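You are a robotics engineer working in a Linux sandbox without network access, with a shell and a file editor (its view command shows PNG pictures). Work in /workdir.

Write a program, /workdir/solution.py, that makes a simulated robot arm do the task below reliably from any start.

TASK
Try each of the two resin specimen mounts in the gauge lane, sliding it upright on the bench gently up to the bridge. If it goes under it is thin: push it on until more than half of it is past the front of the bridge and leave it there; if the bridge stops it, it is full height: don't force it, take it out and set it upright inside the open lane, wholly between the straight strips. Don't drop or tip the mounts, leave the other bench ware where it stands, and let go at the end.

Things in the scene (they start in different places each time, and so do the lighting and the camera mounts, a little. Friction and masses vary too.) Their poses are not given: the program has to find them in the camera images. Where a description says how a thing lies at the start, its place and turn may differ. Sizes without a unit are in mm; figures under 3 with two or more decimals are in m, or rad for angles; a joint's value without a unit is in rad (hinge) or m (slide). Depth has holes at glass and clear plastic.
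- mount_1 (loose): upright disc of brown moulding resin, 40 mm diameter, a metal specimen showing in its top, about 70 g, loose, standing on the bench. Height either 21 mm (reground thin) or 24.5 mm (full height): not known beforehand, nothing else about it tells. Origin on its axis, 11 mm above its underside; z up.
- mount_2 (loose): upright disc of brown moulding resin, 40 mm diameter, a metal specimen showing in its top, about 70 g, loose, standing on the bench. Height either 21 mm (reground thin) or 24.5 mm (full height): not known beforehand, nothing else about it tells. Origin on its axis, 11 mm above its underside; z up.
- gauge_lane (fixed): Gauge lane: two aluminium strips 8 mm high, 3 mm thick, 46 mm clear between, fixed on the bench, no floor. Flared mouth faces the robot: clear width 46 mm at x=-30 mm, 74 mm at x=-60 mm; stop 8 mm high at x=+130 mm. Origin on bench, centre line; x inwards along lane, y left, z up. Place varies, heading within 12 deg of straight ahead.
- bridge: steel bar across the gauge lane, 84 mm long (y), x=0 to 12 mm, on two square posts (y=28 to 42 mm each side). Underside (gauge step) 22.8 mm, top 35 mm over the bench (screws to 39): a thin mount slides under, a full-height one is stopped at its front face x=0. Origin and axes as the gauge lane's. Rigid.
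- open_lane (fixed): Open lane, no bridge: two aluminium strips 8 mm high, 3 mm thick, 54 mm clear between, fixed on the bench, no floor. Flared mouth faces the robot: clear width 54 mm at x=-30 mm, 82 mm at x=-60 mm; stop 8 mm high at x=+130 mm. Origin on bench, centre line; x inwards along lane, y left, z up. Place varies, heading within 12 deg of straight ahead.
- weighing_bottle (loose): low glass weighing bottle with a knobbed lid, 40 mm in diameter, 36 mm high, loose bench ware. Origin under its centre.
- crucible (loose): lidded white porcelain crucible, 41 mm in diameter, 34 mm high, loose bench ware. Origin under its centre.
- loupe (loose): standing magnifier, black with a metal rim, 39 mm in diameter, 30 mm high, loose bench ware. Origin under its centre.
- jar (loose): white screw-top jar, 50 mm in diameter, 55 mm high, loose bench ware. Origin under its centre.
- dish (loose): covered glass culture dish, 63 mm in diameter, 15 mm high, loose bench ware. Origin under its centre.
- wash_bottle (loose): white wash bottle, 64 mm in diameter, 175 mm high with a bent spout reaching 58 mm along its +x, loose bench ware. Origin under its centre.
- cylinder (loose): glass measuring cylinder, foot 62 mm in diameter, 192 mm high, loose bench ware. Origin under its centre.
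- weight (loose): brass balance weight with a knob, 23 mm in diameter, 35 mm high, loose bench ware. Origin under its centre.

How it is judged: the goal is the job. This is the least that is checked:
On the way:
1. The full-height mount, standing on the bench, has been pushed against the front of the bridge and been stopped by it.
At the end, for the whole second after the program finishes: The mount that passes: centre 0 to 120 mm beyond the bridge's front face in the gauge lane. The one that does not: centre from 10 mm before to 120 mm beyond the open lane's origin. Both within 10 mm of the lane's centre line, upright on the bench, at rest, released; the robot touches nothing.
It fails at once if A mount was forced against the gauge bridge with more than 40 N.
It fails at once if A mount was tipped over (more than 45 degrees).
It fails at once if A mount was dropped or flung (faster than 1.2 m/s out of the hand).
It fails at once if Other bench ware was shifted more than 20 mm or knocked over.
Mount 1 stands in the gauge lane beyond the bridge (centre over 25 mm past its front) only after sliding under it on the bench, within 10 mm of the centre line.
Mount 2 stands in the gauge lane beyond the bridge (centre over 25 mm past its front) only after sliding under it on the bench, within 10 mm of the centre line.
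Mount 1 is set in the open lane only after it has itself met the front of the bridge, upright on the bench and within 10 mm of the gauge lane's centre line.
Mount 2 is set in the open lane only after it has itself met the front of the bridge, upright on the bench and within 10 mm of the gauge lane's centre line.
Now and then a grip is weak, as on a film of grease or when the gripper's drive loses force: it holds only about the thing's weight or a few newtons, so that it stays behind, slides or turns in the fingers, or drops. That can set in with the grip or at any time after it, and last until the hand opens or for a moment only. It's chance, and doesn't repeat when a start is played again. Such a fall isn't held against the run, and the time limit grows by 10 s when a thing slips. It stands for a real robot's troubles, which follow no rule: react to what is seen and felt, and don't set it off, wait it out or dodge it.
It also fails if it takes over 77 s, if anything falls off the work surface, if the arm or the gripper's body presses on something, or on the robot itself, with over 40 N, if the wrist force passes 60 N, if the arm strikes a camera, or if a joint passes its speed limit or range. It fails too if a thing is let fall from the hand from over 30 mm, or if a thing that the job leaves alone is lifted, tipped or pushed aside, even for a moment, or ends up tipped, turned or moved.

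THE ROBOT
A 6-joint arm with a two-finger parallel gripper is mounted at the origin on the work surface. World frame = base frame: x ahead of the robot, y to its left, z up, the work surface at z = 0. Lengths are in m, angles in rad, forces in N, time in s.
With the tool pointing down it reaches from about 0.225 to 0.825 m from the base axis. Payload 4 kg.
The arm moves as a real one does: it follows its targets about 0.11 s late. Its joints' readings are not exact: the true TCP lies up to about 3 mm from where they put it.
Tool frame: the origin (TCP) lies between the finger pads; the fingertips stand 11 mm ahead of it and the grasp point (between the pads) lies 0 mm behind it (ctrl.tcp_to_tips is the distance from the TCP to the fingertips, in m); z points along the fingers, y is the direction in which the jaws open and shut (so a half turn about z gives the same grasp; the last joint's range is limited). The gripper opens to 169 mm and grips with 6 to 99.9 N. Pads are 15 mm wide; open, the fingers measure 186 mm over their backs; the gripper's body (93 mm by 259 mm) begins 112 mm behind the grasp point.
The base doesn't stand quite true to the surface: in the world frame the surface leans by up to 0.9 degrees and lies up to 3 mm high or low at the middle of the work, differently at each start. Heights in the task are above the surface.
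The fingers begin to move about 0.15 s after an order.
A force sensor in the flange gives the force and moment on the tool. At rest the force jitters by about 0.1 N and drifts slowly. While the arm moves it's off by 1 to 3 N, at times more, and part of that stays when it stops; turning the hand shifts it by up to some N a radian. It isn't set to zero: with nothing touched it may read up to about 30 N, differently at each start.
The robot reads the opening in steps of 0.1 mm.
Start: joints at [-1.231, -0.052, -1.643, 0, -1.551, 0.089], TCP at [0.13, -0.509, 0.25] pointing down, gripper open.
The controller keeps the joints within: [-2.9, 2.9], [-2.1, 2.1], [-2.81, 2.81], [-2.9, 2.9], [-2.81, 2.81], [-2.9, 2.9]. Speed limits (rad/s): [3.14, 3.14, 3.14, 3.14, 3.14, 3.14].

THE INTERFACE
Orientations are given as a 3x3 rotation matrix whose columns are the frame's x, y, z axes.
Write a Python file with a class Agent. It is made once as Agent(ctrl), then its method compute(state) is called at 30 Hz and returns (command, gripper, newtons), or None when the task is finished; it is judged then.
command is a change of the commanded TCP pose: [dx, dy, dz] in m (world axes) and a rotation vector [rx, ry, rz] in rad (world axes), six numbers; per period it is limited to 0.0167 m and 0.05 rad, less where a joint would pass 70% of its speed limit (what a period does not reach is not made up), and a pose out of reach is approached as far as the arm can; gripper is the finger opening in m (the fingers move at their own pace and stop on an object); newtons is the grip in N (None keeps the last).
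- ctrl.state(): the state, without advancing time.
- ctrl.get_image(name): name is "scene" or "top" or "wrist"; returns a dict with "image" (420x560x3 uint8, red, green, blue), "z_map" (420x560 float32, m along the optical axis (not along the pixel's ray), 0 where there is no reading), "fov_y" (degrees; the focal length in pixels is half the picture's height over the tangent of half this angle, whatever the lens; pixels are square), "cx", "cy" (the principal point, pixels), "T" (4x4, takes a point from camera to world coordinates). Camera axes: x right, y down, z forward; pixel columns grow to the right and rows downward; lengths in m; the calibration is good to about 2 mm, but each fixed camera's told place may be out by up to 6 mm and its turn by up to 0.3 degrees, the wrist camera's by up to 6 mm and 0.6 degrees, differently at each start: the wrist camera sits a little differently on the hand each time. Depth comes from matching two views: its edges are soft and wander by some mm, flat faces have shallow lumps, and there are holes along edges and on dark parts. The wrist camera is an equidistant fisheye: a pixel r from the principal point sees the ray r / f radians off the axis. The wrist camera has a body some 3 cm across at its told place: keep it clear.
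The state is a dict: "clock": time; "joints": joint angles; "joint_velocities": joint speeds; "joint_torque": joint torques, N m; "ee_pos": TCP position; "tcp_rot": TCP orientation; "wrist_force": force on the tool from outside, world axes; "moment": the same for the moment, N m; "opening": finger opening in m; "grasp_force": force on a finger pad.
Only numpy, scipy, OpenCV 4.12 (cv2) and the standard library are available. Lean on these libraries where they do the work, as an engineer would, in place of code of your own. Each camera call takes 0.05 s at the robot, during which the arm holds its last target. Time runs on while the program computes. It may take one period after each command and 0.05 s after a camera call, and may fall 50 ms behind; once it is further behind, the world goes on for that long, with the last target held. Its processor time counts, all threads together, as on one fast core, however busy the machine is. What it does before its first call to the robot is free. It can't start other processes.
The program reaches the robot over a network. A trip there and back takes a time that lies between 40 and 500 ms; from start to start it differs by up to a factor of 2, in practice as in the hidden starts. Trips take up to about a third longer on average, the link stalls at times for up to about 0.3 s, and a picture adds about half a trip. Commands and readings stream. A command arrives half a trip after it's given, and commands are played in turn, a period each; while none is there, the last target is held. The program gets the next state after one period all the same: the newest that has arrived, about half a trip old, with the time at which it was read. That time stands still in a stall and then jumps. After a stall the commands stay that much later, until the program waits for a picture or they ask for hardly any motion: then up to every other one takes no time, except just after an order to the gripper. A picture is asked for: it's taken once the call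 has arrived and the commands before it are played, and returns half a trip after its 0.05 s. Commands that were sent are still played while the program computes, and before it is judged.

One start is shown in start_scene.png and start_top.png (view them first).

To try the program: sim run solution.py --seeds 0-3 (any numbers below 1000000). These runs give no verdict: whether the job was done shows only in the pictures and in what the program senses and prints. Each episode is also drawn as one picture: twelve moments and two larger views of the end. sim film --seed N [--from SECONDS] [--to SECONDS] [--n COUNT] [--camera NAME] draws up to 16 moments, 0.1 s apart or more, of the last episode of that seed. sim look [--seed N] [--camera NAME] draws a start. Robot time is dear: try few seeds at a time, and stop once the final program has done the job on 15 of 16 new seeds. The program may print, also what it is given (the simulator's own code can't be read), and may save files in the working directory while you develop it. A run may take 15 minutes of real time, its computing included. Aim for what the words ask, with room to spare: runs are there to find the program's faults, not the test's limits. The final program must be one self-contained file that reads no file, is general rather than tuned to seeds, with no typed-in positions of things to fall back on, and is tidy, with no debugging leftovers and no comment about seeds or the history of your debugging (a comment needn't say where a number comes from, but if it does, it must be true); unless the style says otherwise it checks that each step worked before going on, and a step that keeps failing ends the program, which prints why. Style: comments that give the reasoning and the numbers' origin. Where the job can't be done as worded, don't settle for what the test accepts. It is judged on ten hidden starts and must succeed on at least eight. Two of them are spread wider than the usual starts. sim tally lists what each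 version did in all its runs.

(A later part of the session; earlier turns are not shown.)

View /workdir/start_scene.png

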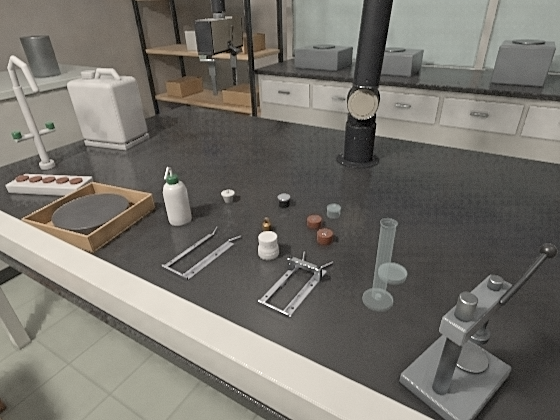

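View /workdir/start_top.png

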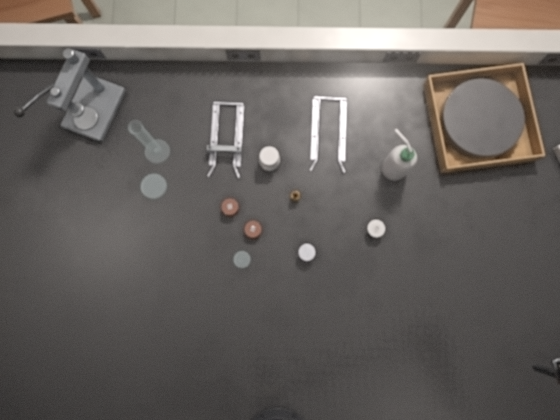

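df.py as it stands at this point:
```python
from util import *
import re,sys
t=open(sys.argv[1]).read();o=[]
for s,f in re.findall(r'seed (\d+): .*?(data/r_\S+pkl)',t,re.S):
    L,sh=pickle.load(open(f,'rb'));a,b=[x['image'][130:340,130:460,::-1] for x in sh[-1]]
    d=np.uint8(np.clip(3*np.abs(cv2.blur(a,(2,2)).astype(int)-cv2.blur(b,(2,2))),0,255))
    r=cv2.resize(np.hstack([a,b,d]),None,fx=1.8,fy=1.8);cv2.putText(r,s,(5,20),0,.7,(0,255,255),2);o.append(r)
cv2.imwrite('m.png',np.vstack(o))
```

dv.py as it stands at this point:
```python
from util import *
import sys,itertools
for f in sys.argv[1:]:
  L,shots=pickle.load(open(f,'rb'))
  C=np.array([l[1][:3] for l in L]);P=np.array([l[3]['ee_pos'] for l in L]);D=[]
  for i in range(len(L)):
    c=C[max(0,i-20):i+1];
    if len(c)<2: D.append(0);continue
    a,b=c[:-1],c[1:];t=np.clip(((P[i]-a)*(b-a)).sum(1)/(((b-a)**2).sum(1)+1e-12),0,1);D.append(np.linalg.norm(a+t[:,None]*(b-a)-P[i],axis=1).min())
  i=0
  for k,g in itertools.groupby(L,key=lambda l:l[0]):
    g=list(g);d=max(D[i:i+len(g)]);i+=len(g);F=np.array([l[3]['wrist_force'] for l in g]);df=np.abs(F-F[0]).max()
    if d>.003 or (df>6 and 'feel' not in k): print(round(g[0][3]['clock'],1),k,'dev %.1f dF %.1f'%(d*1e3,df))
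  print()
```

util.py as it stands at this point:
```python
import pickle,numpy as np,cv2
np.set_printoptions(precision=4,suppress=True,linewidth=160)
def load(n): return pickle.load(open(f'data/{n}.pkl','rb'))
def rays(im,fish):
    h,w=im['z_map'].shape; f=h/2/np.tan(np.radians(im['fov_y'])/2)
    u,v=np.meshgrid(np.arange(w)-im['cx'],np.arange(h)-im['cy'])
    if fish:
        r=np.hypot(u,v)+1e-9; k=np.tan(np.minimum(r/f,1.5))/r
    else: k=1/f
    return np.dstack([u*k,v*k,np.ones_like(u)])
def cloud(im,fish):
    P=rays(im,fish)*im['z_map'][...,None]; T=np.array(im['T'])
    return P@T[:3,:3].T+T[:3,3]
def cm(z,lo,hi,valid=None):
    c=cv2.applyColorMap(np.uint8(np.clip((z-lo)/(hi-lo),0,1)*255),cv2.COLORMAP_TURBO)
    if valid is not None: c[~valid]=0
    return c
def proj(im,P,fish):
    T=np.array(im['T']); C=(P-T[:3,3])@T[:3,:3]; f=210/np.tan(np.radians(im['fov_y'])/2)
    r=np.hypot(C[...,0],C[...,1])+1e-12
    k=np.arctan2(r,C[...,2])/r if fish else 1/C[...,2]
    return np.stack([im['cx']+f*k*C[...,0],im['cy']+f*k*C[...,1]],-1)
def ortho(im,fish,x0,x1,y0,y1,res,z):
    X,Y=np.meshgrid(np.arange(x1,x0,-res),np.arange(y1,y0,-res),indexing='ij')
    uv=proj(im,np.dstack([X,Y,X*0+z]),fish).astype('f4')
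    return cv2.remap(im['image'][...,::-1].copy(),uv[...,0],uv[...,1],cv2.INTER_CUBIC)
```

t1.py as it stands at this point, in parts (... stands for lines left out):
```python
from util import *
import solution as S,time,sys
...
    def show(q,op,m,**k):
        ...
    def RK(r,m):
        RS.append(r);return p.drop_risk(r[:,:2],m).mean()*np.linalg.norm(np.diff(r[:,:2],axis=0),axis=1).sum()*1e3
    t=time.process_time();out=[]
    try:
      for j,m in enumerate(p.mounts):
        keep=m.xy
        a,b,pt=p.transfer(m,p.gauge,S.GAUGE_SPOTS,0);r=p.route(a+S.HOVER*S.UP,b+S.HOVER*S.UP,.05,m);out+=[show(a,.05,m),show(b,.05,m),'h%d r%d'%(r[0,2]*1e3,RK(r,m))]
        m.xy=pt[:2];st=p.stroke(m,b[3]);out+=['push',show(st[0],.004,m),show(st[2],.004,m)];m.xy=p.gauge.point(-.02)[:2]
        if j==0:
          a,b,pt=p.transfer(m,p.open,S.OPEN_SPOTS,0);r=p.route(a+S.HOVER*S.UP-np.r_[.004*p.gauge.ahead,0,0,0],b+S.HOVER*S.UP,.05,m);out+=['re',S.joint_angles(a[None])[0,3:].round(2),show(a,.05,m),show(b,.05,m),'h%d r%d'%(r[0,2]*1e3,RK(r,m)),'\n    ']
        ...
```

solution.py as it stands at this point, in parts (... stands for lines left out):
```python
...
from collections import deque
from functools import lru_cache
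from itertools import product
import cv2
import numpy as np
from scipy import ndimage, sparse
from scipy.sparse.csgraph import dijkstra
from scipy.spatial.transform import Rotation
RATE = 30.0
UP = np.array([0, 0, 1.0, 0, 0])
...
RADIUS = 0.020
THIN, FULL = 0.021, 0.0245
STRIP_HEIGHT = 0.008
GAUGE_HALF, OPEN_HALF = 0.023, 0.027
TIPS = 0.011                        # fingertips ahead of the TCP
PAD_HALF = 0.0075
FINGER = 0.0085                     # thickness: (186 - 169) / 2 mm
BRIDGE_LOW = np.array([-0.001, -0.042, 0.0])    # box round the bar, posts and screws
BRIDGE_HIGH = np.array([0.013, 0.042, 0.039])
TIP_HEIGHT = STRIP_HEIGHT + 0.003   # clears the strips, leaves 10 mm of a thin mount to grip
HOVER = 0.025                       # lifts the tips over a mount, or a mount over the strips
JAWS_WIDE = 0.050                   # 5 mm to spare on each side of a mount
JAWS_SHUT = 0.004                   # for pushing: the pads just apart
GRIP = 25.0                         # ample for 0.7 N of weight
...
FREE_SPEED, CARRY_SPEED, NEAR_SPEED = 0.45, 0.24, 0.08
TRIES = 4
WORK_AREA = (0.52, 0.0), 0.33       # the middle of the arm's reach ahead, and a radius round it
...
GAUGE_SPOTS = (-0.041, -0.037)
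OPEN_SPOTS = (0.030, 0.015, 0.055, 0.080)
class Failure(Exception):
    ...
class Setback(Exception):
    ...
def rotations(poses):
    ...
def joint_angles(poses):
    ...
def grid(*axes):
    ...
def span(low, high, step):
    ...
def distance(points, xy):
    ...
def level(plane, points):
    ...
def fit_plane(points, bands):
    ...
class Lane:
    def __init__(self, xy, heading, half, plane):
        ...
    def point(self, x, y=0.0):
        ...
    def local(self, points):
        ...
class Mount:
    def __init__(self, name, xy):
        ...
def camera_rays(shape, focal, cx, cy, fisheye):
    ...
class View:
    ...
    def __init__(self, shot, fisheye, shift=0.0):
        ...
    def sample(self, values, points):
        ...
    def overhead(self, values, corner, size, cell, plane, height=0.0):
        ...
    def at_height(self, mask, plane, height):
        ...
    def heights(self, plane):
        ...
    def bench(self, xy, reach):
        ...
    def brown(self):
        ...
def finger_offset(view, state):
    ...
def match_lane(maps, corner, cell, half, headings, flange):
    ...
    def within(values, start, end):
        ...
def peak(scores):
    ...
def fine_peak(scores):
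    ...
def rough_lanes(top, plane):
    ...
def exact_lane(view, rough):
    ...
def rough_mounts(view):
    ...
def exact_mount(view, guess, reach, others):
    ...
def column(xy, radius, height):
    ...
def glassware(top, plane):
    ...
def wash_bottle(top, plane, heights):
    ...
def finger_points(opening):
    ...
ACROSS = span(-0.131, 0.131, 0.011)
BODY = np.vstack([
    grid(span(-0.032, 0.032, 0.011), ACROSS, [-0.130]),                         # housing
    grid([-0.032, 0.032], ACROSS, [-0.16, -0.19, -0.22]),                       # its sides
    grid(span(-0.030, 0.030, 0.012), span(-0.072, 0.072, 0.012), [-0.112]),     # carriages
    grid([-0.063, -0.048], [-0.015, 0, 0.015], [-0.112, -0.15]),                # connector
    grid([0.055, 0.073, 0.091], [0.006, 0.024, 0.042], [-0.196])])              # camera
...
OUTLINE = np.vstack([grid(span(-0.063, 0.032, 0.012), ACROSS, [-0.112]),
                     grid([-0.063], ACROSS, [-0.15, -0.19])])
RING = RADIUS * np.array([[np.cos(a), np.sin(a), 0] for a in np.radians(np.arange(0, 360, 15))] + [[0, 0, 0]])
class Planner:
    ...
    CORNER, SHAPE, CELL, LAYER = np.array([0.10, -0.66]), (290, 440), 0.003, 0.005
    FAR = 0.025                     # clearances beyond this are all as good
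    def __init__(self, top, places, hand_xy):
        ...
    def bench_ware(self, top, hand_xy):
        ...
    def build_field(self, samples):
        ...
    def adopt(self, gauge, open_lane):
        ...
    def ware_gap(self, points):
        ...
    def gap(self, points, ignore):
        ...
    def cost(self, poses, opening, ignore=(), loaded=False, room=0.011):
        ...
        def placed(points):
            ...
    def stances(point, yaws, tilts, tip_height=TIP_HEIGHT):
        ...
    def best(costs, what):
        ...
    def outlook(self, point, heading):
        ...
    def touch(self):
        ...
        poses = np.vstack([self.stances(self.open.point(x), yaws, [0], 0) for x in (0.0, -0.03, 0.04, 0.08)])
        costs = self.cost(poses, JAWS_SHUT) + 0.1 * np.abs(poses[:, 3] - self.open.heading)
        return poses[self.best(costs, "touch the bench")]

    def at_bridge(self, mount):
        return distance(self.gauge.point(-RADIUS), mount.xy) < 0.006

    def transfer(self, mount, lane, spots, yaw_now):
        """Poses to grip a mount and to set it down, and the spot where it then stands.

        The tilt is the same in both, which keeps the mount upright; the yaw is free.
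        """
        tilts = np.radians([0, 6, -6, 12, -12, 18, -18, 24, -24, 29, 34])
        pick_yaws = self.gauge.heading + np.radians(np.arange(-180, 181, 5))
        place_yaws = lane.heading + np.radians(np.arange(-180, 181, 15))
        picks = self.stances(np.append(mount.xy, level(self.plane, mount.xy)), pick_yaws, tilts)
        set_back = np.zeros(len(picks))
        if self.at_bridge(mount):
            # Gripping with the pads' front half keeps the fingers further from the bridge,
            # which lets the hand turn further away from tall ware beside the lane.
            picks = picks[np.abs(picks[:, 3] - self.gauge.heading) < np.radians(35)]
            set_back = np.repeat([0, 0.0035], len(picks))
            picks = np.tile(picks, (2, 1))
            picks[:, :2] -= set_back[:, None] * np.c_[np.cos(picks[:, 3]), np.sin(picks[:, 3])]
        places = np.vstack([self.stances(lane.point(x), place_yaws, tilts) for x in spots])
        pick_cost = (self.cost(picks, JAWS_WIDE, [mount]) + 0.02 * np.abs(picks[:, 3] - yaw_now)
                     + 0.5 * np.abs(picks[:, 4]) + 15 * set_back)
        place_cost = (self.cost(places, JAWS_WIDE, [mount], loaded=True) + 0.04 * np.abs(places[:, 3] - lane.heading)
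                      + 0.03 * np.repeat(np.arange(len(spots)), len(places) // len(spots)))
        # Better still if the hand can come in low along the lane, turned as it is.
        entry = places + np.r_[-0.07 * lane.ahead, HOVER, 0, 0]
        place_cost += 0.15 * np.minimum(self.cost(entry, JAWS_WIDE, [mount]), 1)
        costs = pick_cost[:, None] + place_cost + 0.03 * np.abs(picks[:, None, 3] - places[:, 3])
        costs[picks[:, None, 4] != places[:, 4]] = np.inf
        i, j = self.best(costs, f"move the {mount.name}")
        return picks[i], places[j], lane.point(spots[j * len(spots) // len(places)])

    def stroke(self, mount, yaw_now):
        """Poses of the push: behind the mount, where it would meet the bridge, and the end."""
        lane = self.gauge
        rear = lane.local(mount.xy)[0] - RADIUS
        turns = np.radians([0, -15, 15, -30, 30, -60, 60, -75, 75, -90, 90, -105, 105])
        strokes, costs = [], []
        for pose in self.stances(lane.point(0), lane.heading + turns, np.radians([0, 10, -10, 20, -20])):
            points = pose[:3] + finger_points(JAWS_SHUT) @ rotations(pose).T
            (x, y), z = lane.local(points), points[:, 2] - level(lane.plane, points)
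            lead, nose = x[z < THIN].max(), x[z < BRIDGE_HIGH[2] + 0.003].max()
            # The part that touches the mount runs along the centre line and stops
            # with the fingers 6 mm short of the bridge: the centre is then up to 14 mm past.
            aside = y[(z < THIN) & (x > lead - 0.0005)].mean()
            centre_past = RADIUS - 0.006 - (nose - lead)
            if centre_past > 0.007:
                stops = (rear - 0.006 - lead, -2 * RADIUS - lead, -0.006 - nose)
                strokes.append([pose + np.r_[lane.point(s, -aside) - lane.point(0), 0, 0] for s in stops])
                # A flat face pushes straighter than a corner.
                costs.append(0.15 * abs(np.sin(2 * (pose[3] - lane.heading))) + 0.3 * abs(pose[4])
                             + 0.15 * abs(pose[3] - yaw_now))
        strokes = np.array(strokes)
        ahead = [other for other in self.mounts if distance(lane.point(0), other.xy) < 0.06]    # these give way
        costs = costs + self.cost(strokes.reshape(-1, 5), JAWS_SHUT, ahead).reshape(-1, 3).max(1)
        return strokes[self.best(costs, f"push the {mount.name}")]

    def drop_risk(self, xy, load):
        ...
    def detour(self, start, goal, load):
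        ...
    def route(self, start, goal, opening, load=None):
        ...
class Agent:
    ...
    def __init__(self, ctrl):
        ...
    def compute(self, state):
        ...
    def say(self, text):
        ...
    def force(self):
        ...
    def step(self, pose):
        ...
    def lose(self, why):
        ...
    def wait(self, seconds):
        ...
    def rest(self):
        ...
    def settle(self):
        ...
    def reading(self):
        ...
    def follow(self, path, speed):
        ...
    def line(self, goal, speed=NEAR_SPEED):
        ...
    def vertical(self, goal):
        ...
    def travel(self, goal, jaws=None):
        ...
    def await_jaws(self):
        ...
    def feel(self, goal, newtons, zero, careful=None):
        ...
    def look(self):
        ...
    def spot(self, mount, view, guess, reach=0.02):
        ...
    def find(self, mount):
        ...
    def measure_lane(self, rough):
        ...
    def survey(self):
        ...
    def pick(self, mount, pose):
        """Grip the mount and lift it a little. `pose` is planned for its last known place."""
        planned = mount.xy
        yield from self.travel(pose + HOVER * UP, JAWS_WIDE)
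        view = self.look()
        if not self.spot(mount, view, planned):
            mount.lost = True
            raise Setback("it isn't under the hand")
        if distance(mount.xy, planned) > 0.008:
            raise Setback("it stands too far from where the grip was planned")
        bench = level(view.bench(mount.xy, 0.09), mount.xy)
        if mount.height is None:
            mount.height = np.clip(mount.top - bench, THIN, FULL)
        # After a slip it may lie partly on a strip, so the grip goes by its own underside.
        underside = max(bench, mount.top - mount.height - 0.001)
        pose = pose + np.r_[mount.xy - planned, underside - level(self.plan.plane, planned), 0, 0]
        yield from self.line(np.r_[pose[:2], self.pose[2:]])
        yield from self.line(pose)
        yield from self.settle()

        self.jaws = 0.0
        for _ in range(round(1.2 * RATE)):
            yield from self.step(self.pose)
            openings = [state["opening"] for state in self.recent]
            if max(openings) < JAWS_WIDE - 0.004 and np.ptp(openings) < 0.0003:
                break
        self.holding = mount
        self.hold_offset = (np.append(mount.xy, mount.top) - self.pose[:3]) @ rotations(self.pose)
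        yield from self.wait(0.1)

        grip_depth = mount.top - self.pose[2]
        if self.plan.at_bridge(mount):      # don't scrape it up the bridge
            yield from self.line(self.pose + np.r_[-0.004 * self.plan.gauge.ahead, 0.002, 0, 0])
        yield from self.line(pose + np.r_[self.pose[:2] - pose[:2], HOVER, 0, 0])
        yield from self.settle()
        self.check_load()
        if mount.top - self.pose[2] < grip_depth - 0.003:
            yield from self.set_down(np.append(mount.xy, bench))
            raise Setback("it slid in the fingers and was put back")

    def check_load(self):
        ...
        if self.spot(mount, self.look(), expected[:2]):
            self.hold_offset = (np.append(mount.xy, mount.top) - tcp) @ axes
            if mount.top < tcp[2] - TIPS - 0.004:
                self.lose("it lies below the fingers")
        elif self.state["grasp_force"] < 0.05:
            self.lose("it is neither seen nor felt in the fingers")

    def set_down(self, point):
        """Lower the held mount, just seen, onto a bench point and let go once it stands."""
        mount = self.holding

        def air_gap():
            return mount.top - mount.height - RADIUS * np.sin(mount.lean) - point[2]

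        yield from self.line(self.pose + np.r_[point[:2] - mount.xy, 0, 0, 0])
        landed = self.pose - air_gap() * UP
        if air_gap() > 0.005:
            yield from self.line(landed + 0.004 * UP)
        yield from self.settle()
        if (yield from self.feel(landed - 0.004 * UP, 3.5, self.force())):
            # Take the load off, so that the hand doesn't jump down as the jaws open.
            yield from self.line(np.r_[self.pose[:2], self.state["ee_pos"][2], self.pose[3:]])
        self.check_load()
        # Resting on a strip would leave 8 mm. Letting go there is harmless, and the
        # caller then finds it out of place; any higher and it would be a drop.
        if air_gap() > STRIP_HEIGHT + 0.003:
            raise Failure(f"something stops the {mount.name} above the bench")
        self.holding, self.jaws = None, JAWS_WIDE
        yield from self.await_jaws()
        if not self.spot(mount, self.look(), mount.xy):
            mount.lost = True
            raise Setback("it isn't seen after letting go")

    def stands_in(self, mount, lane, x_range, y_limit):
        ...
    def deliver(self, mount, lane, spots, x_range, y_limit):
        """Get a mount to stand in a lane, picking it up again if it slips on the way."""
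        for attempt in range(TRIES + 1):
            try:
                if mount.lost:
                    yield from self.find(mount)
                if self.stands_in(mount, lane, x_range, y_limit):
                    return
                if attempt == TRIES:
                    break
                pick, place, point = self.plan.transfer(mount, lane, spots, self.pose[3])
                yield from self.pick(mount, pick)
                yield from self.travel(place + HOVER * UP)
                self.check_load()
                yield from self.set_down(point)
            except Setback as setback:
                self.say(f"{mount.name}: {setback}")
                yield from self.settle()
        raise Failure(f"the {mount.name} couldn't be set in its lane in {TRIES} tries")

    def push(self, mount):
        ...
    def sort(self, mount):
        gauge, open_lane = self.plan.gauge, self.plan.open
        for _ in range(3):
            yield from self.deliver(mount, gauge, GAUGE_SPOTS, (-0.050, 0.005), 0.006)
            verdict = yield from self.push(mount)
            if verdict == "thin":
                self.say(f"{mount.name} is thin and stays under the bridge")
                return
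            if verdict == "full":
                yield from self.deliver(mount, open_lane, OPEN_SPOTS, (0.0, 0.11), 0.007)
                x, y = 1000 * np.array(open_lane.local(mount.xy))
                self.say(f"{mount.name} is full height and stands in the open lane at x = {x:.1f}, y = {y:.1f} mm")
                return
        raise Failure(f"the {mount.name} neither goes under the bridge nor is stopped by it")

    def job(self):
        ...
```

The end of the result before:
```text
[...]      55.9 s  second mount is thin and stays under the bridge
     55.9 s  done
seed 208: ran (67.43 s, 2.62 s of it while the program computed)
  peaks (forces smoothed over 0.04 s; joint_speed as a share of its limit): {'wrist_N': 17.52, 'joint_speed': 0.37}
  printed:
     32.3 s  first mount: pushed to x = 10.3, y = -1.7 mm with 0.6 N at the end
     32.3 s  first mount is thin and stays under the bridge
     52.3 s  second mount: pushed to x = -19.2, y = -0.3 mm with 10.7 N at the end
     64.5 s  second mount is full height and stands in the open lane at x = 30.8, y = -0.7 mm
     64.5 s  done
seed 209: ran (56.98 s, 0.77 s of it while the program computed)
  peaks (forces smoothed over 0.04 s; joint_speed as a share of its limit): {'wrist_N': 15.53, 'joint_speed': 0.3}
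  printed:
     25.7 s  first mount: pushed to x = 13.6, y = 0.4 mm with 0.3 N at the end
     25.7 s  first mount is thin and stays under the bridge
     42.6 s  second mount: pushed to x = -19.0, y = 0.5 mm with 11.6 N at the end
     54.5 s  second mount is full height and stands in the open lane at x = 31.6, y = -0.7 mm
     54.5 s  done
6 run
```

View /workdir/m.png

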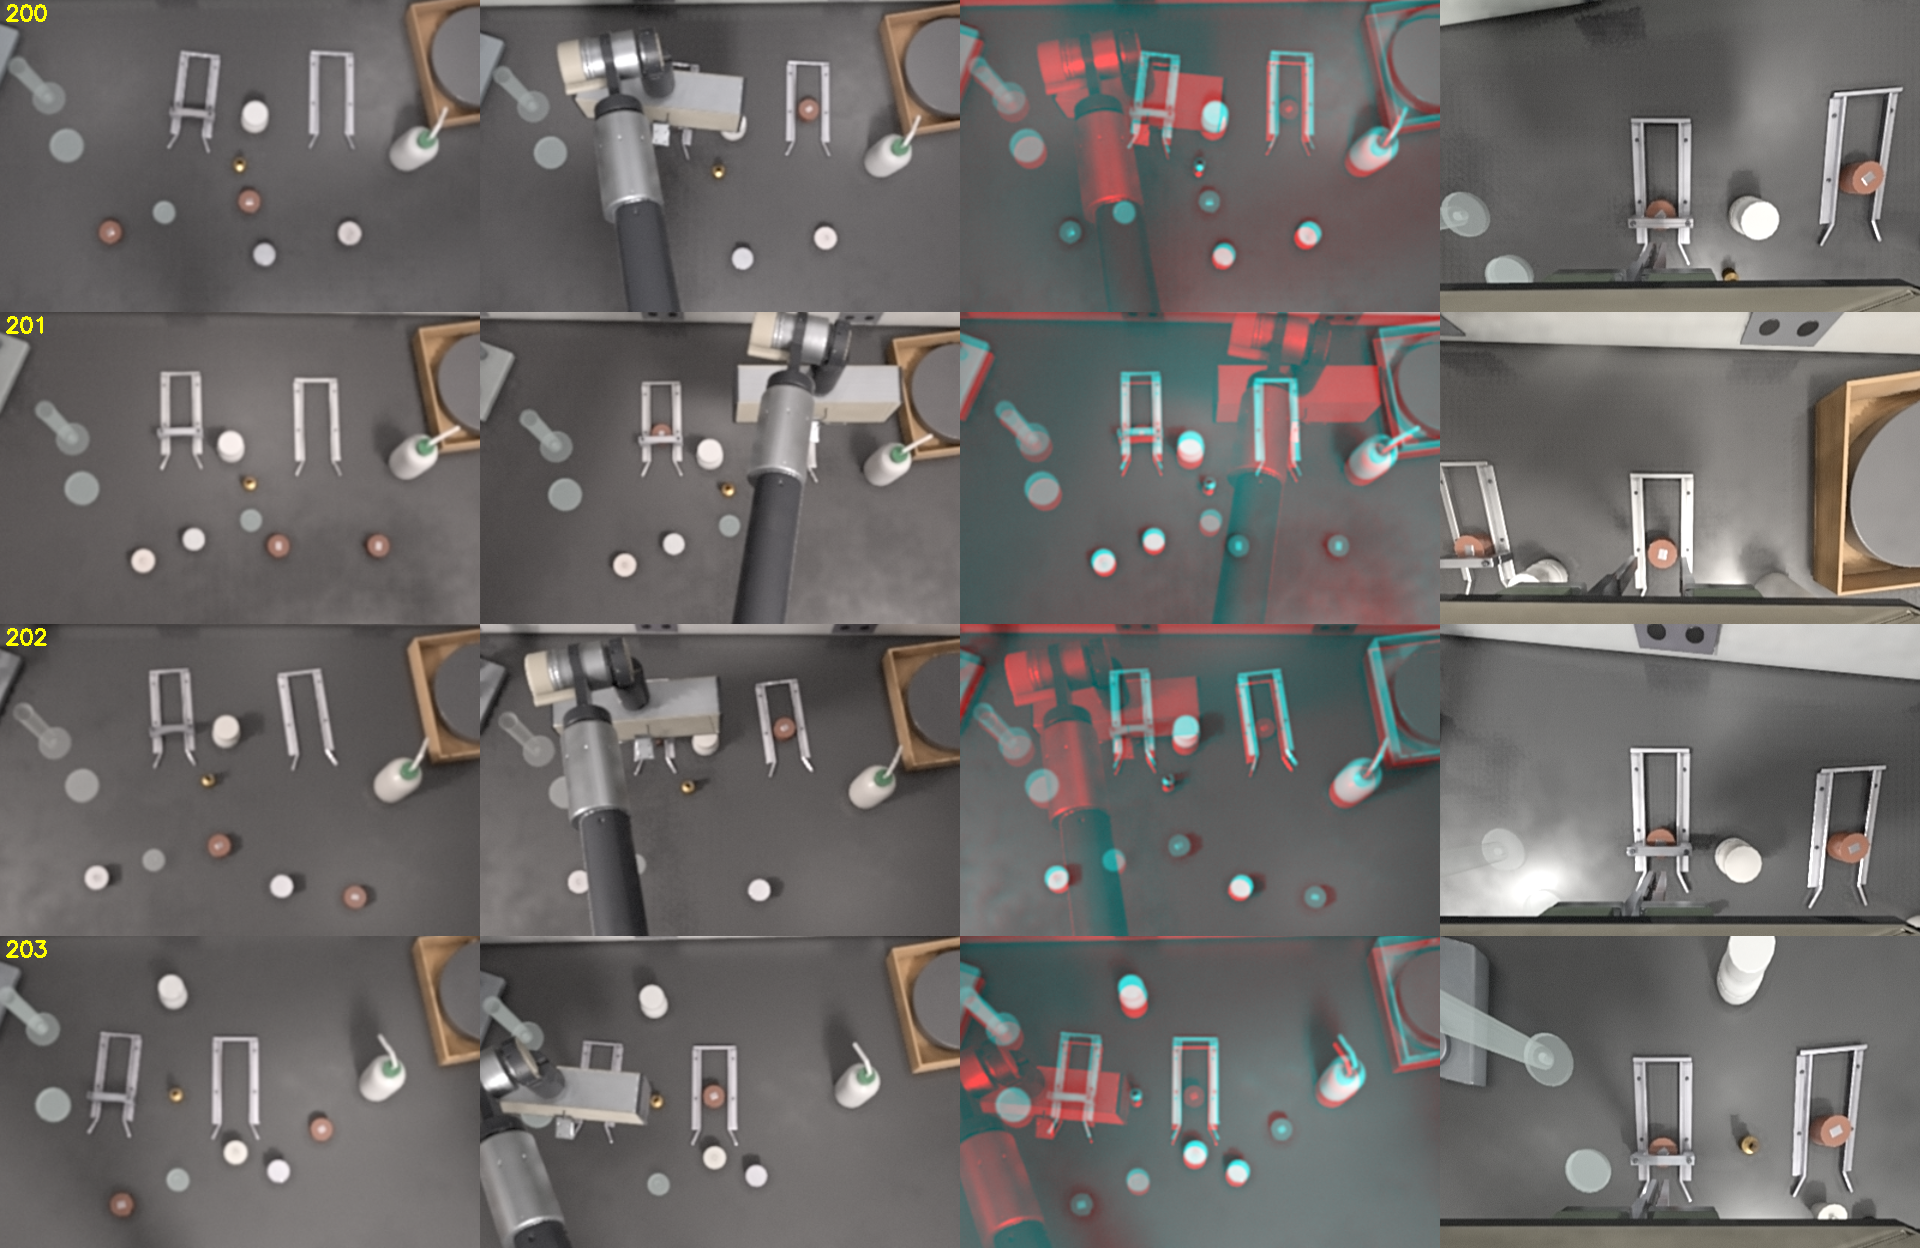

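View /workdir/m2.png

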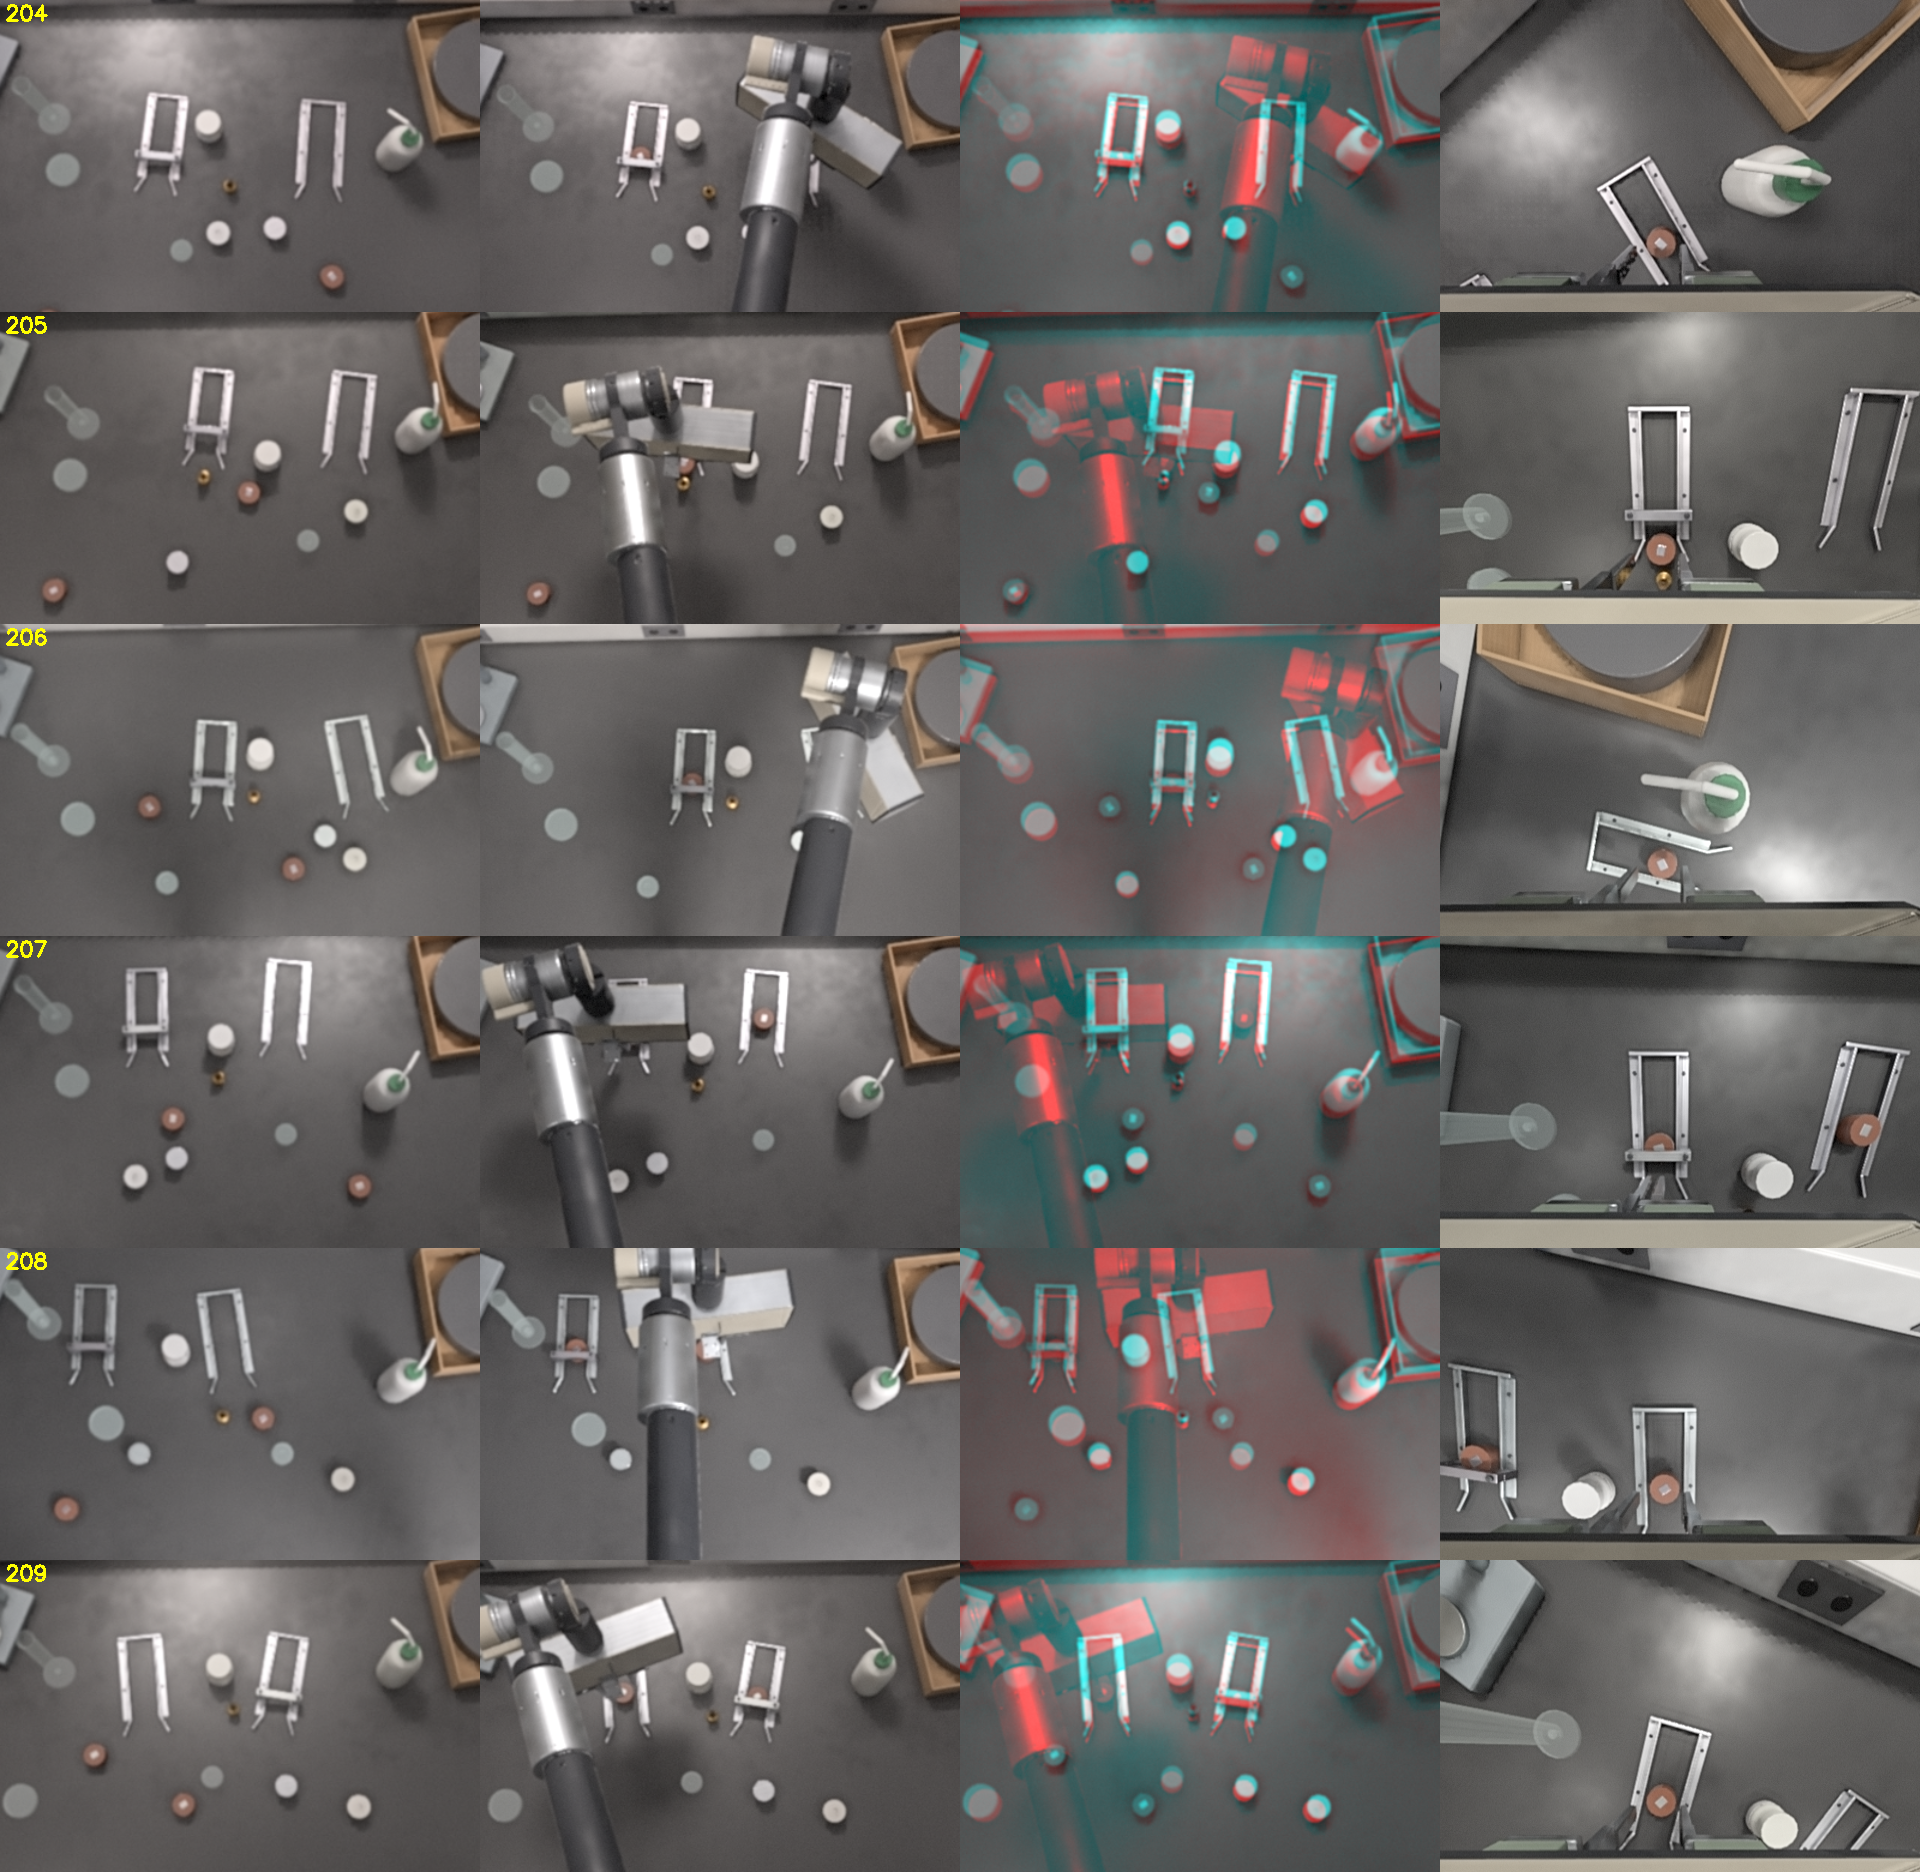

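```bash
cd /workdir; python3 - <<'E'
s=open('solution.py').read()
def rep(a,b):
    global s
    assert s.count(a)==1,(a,s.count(a)); s=s.replace(a,b)
rep('''    def transfer(self, mount, lane, spots, yaw_now):
        """Poses to grip a mount and to set it down, and the spot where it then stands.

        The tilt is the same in both, which keeps the mount upright; the yaw is free.
        """
''','''    def in_gauge(self):
        """Mounts in the gauge lane's mouth or under the bridge; these give way when pushed."""
        return [mount for mount in self.mounts if distance(self.gauge.point(0), mount.xy) < 0.06]

    def rearmost(self, mount):
        """The least x in the gauge lane at which the mount leaves room for the fingers behind it."""
        for x in span(-0.050, -RADIUS - 0.003, 0.002):      # at most 3 mm short of the bridge
            back = x - RADIUS - 0.006 - 2 * PAD_HALF
            fingers = np.array([np.append(self.gauge.point(back, y)[:2], TIP_HEIGHT) for y in (-0.01, 0, 0.01)])
            if self.gap(fingers, [mount]).min() > 0.010:
                break
        return x

    def transfer(self, mount, lane, spots, least_x, yaw_now):
        """Poses to grip a mount and to lower it, and the bench points to lower and to leave it at.

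        The tilt is the same in both, which keeps the mount upright; the yaw is free.
        The points differ if the spot lies before least_x.
        """
''')
rep('''        costs = pick_cost[:, None]''','''        if least_x > spots[0]:
            further = np.vstack([self.stances(lane.point(max(x, least_x)), place_yaws, tilts) for x in spots])
            place_cost += self.cost(further, JAWS_WIDE, [mount] + self.in_gauge())
        costs = pick_cost[:, None]''')
rep('''        return picks[i], places[j], lane.point(spots[j * len(spots) // len(places)])
''','''        x = spots[j * len(spots) // len(places)]
        return picks[i], places[j], lane.point(x), lane.point(max(x, least_x))
''')
rep('''        for pose in self.stances(lane.point(0), lane.heading + turns, np.radians([0, 10, -10, 20, -20])):
''','''        stances = self.stances(lane.point(0), lane.heading + turns, np.radians([0, 10, -10, 20, -20]))
        for pose, run_up in product(stances, (0.006, 0.004)):
''')
rep("(rear - 0.006 - lead,","(rear - run_up - lead,")
rep("+ 0.15 * abs(pose[3] - yaw_now))","+ 0.15 * abs(pose[3] - yaw_now) - 80 * run_up)")
rep('''        ahead = [other for other in self.mounts if distance(lane.point(0), other.xy) < 0.06]    # these give way
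        costs = costs + self.cost(strokes.reshape(-1, 5), JAWS_SHUT, ahead).reshape(-1, 3).max(1)
''','''        tightness = self.cost(strokes.reshape(-1, 5), JAWS_SHUT, self.in_gauge()).reshape(-1, 3)
        costs = costs + tightness[:, 0] + tightness[:, 1:].max(1)
''')
rep('''    def set_down(self, point):
        """Lower the held mount, just seen, onto a bench point and let go once it stands."""
''','''    def set_down(self, entry, point):
        """Lower the held mount, just seen, at entry, bring it on to point and let go once it stands."""
''')
rep('''        yield from self.line(self.pose + np.r_[point[:2] - mount.xy, 0, 0, 0])
        landed = self.pose - air_gap() * UP
        if air_gap() > 0.005:
            yield from self.line(landed + 0.004 * UP)
        yield from self.settle()
''','''        yield from self.line(self.pose + np.r_[entry[:2] - mount.xy, 0, 0, 0])
        onward = np.r_[point[:2] - entry[:2], 0, 0, 0]
        landed = self.pose + onward - air_gap() * UP
        if air_gap() > 0.005:
            yield from self.line(landed - onward + 0.004 * UP)
        yield from self.line(self.pose + onward, 0.03)      # low enough for the strips to guide it
        yield from self.settle()
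''')
rep('''            yield from self.set_down(np.append(mount.xy, bench))
''','''            below = np.append(mount.xy, bench)
            yield from self.set_down(below, below)
''')
rep('''        """Get a mount to stand in a lane, picking it up again if it slips on the way."""
''','''        """Get a mount to stand in a lane, picking it up again if it slips on the way."""
        least_x = x_range[0] + 0.004        # aim inside the range that will be accepted
''')
rep("pick, place, point = self.plan.transfer(mount, lane, spots, self.pose[3])","pick, place, entry, point = self.plan.transfer(mount, lane, spots, least_x, self.pose[3])")
rep("self.set_down(point)","self.set_down(entry, point)")
rep("            yield from self.deliver(mount, gauge, GAUGE_SPOTS, (-0.050, 0.005), 0.006)",
"            yield from self.deliver(mount, gauge, GAUGE_SPOTS, (self.plan.rearmost(mount) - 0.004, 0.005), 0.006)")
rep("span(-0.050, -RADIUS","span(-0.046, -RADIUS")
open('solution.py','w').write(s)
s=open('t1.py').read()
s=s.replace("a,b,pt=p.transfer(m,p.gauge,S.GAUGE_SPOTS,0)","a,b,_,pt=p.transfer(m,p.gauge,S.GAUGE_SPOTS,p.rearmost(m),0)").replace("a,b,pt=p.transfer(m,p.open,S.OPEN_SPOTS,0)","a,b,_,pt=p.transfer(m,p.open,S.OPEN_SPOTS,.004,0)").replace("out+=['push',","out+=['%d push'%(1e3*p.rearmost(m)),")
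open('t1.py','w').write(s)
E
OMP_NUM_THREADS=1 python3 t1.py | grep -o -E '\S+ push \S+ \S+ \S+|NO.*' | paste - - - -; cat solution.py wrap.txt > dev.py; sim run dev.py --seeds 205 > a.txt; cat a.txt; python3 df.py a.txt;  python3 dv.py $(grep -o 'data/r_.*pkl' a.txt)
```

View /workdir/m.png

```text
-46 push (77,0|31 54 54)	-46 push (77,0|31 54 54)	-46 push (-80,0|21 60 60)	-46 push (-80,0|21 60 60)
-46 push (4,0|34 60 60)	-46 push (4,0|34 60 60)	-46 push (2,0|60 36 36)	-46 push (2,0|60 36 36)
-46 push (-10,0|60 60 60)	-46 push (-10,0|60 60 60)	-46 push (-95,0|60 60 60)	-46 push (-95,0|60 60 60)
-46 push (-2,0|56 54 54)	-46 push (-2,0|56 54 54)	-46 push (-5,0|60 60 60)	-46 push (-5,0|60 60 60)
-46 push (7,0|60 60 60)	-46 push (7,0|60 60 60)	-46 push (5,0|57 60 60)	-46 push (5,0|57 60 60)
-46 push (-7,0|60 60 60)	-46 push (-7,0|60 60 60)	-46 push (-10,0|19 60 60)	-46 push (-10,0|19 60 60)
-46 push (-7,0|60 39 34)	-46 push (-7,0|60 39 34)	-46 push (-95,0|60 60 60)	-46 push (-95,0|60 60 60)
-46 push (7,0|60 60 60)	-46 push (7,0|60 60 60)	-46 push (80,0|21 60 60)	-46 push (80,0|21 60 60)
-46 push (-2,10|60 60 60)	-46 push (-2,10|60 60 60)	-46 push (12,0|60 60 60)	-46 push (12,0|60 60 60)
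-46 push (-10,0|60 60 60)	-46 push (-10,0|60 60 60)	-46 push (-100,0|57 45 42)	-46 push (-100,0|57 45 42)
-46 push (0,0|60 60 60)	-46 push (0,0|60 60 60)	-46 push (-10,0|56 60 60)	-46 push (-10,0|56 60 60)
-46 push (5,0|60 49 49)	-46 push (5,0|60 49 49)	-46 push (-10,0|60 60 60)	-46 push (-10,0|60 60 60)
seed 205: ran (56.37 s, 1.21 s of it while the program computed)
  peaks (forces smoothed over 0.04 s; joint_speed as a share of its limit): {'wrist_N': 11.97, 'joint_speed': 0.33}
  printed:
      9.4 s  lanes measured; wrist camera corrected by [-3.3  2.8  3.9] mm
     11.9 s     see fir d=[ 2.3 -0.6] tool=[ 2.6  0.2 25. ] lean=0.4 h=None lane=[-103.4  -92.5] pose=[-7. -0.] op=0.0500 gf=0.0
     14.3 s     see fir d=[-0.5 -0. ] tool=[-0.3  0.1  0.8] lean=0.3 h=21.0 lane=[-103.4  -92.6] pose=[-7.  0.] op=0.0392 gf=25.0
     15.7 s     see fir d=[0.3 0.4] tool=[-0.1 -0.3  0.9] lean=0.6 h=21.0 lane=[-41.2   1.4] pose=[-7.  0.] op=0.0392 gf=25.0
     18.9 s     see fir d=[ 0.5 -0.2] tool=[ 0.4 -0.1  0.8] lean=0.2 h=21.0 lane=[-21.6  -0.8] pose=[-7.  0.] op=0.0392 gf=25.0
     19.4 s     see fir d=[ 0.1 -0.2] tool=[0.9 0.1 0.2] lean=0.4 h=21.0 lane=[-21.4  -1. ] pose=[-7.  0.] op=0.0486 gf=0.0
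     25.5 s     see fir d=[-0.7 -0.4] tool=[33.1  0.2  1.1] lean=1.5 h=21.0 lane=[13.4 -0.5] pose=[-7. -0.] op=0.0040 gf=0.0
     25.5 s  first mount: pushed to x = 13.4, y = -0.5 mm with 0.4 N at the end
     25.5 s  first mount is thin and stays under the bridge
     28.4 s     see sec d=[ 3.8 -4.1] tool=[ 3.6  3.2 20.9] lean=0.2 h=None lane=[-319.   247.7] pose=[-7.  0.] op=0.0500 gf=0.0
     30.9 s     see sec d=[-0.5  0.3] tool=[-0.1  0.1 -2.6] lean=0.2 h=24.5 lane=[-319.6  248.3] pose=[-7.  0.] op=0.0393 gf=25.0
     33.3 s     see sec d=[0.4 0.2] tool=[ 0.3 -0.2 -2.6] lean=0.4 h=24.5 lane=[-41.1  -0. ] pose=[-7. -0.] op=0.0393 gf=25.0
     36.6 s     see sec d=[0.4 0.1] tool=[ 0.6 -0.3 -2.7] lean=0.3 h=24.5 lane=[-21.    0.5] pose=[-7. -0.] op=0.0393 gf=25.0
     37.1 s     see sec d=[ 0.1 -0.3] tool=[ 1.2 -0.  -3.2] lean=0.1 h=24.5 lane=[-20.8   0.2] pose=[-7. -0.] op=0.0487 gf=0.0
     41.7 s     see sec d=[-0.1 -0.3] tool=[33.  -0.2 -2. ] lean=0.4 h=24.5 lane=[-18.1  -0.3] pose=[-7. -0.] op=0.0040 gf=0.0
     41.7 s  second mount: pushed to x = -18.1, y = -0.3 mm with 10.3 N at the end
     44.0 s     see sec d=[ 0.3 -0.4] tool=[ 1.   0.8 22.4] lean=0.4 h=24.5 lane=[-17.8  -0.7] pose=[-7. -0.] op=0.0500 gf=0.0
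     47.0 s     see sec d=[-1.1  0.1] tool=[-1.3  0.1 -2.8] lean=0.3 h=24.5 lane=[-22.8  -0.7] pose=[-7.  0.] op=0.0393 gf=25.0
     51.0 s     see sec d=[ 0.2 -0.3] tool=[-1.   0.1 -2.6] lean=0.4 h=24.5 lane=[  47.6 -270.1] pose=[-54.  -0.] op=0.0393 gf=25.0
     53.1 s     see sec d=[-0.   0.1] tool=[-1.1  0.  -2.7] lean=0.4 h=24.5 lane=[  49.  -271.9] pose=[-54.  -0.] op=0.0393 gf=25.0
     53.7 s     see sec d=[-0.  0.] tool=[-1.1 -0.1 -3.3] lean=0.2 h=24.5 lane=[  49.  -271.8] pose=[-54.  -0.] op=0.0487 gf=0.0
     53.7 s  second mount is full height and stands in the open lane at x = 30.5, y = -0.6 mm
     53.7 s  done
    data/r_1799219541.647.pkl
seed 205 drawn, picture: /workdir/pics/film_44_205.png
1 run
1.2 survey/measure_lane/travel/follow dev 2.4 dF 13.8
9.4 sort/deliver/pick/travel/vertical/line/follow dev 3.9 dF 14.4
11.9 sort/deliver/pick/line/follow dev 3.2 dF 2.2
18.9 sort/deliver/set_down/await_jaws dev 1.1 dF 11.5
19.4 sort/push/travel/vertical/line/follow dev 3.9 dF 1.0
26.4 sort/deliver/pick/travel/follow dev 3.1 dF 3.9
30.0 sort/deliver/pick/line/follow dev 3.2 dF 2.4
36.6 sort/deliver/set_down/await_jaws dev 1.9 dF 12.5
37.1 sort/push/travel/vertical/line/follow dev 3.2 dF 1.3
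49.8 sort/deliver/travel/vertical/line/follow dev 3.1 dF 1.9
53.1 sort/deliver/set_down/await_jaws dev 1.0 dF 10.0
```

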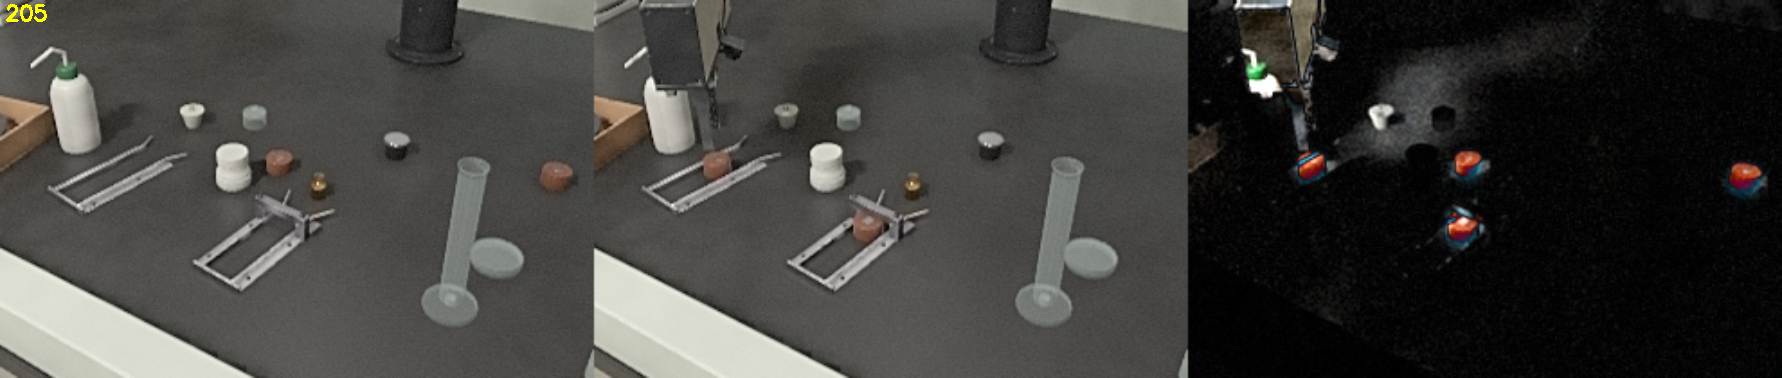

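```bash
cd /workdir; sed -i 's/loaded=True) + 0.04 \* np.abs/loaded=True) + 0.06 * np.abs/; s/place_cost += 0.15 \* np.minimum/place_cost += 0.10 * np.minimum/' solution.py
cat > mc2.py <<'E'
from util import *
import solution as S,sys
cv2.setNumThreads(1)
def layout(rng):
  while True:
    side=rng.choice([-1,1]);c=rng.uniform(-.11,.13);x=rng.uniform(.52,.69);sep=rng.uniform(.22,.32)
    L=[S.Lane((x+rng.uniform(-.02,.02),c+s*sep/2),np.radians(rng.uniform(-12,12)),h,np.zeros(3)) for s,h in((side,.023),(-side,.027))]
    T=[]
    for n,r,h,xr,yr in(('m',.02,0,(.32,.62),(-.36,.36)),('m',.02,0,(.32,.62),(-.36,.36)),('b',.032,.11,(.53,.68),(-.38,-.26)),('c',.031,.036,(.61,.74),(.27,.39)),('d',.032,.036,(.48,.65),(.2,.43)),('j',.025,.059,(.55,.76),(-.15,.15)),('w',.012,.033,(.48,.64),(-.13,.13)))+(('x',.02,.036,(.38,.58),(-.28,.28)),)*3:
      for _ in range(200):
        p=np.array([rng.uniform(*xr),rng.uniform(*yr)])
        def dl(l): a,b=l.local(p);return np.hypot(max(-.061-a,a-.135,0),max(abs(b)-l.half-.019,0))
        if all(dl(l)>r+.009 for l in L) and all(np.linalg.norm(p-q[3])>r+q[1]+.01 for q in T): T.append((n,r,h,p));break
    if len(T)==10: return L,T
bad=0
for k in range(int(sys.argv[1]),int(sys.argv[2])):
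    rng=np.random.default_rng(k);L,T=layout(rng);w=[];a=np.radians(rng.uniform(-45,55))
    for n,r,h,b in T:
        if n!='m': w.append(S.column(b,r+.002,h))
        if n=='c': w.append(S.column(b,.019,.194))
        if n=='b': w+=[S.column(b,.025,.12),S.column(b,.018,.141)]+[S.column(b+s*np.array([np.cos(a),np.sin(a)]),.007,.176) for s in S.span(0,.055,.005)]
    p=S.Planner.__new__(S.Planner);p.plane=np.zeros(3);p.corner=p.CORNER;p.gauge,p.open=L
    p.mounts=[S.Mount(str(i),xy) for i,xy in enumerate(sorted([t[3] for t in T[:2]],key=lambda xy:S.distance(p.gauge.point(-.06),xy)))];p.build_field(np.vstack(w))
    cur=np.array([.13,-.509,.25,-1.32,0]);H=S.HOVER*S.UP;tight=[]
    def go(g,op=.05,m=None):
        global cur
        p.route(cur,g,op,m);cur=g
    def note(t,q,op,ig):
        R=S.rotations(q);f=p.ware_gap(q[:3]+S.finger_points(op)@R.T).min();b=p.ware_gap(q[:3]+S.BODY@R.T).min()
        if f<.005 or b<.01: tight.append((t,round(f*1e3),round(b*1e3)))
    try:
        st='survey'
        for l in L: go(p.outlook(l.point(.02),l.heading))
        go(p.touch())
        for j,m in enumerate(p.mounts):
            st='pick';A,B,e,pt=p.transfer(m,p.gauge,S.GAUGE_SPOTS,p.rearmost(m),cur[3]);note('pick',A,.05,m);note('place',B,.05,m);go(A+H);st='carry';go(B+H,m=m);cur=B+np.r_[pt-e,0,0];m.xy=pt[:2]
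            st='push';s=p.stroke(m,cur[3]);note('push',s[0],.004,m);go(s[0])
            if j==k%2:
                st='re';cur=s[1];m.xy=p.gauge.point(-.02)[:2];A,B,e,pt=p.transfer(m,p.open,S.OPEN_SPOTS,.004,cur[3]);note('re',A,.05,m);note('open',B,.05,m);go(A+H);cur=cur-np.r_[.004*p.gauge.ahead,0,0,0];st='carry2';go(B+H,m=m);m.xy=pt[:2];cur=B
            else: cur=s[2]-np.r_[.006*p.gauge.ahead,0,0,0];m.xy=p.gauge.point(.014)[:2]
        if tight: print(k,'tight',tight)
    except S.Failure as e: print(k,'FAIL',st,e,'gauge',p.gauge.xy,'mount',m.xy,[(t[0],np.round(1e3*(t[3]-m.xy))) for t in T[2:] if np.linalg.norm(t[3]-m.xy)<.13])
E
for i in 0 1 2 3; do OMP_NUM_THREADS=1 python3 mc2.py $((i*80)) $((i*80+80)) > mc_$i.txt & done; wait; cat mc_?.txt
```

```text
135 FAIL carry2 no clear route for the hand gauge [ 0.6621 -0.202 ] mount [ 0.6422 -0.1993] [('b', array([-96., -73.])), ('x', array([-95.,  85.]))]
190 FAIL pick no clear route for the hand gauge [ 0.6919 -0.2327] mount [0.5434 0.3556] [('c', array([ 81., -28.]))]
316 FAIL pick no room for the hand to move the 0 gauge [ 0.668  -0.2329] mount [0.4123 0.2126] []
```

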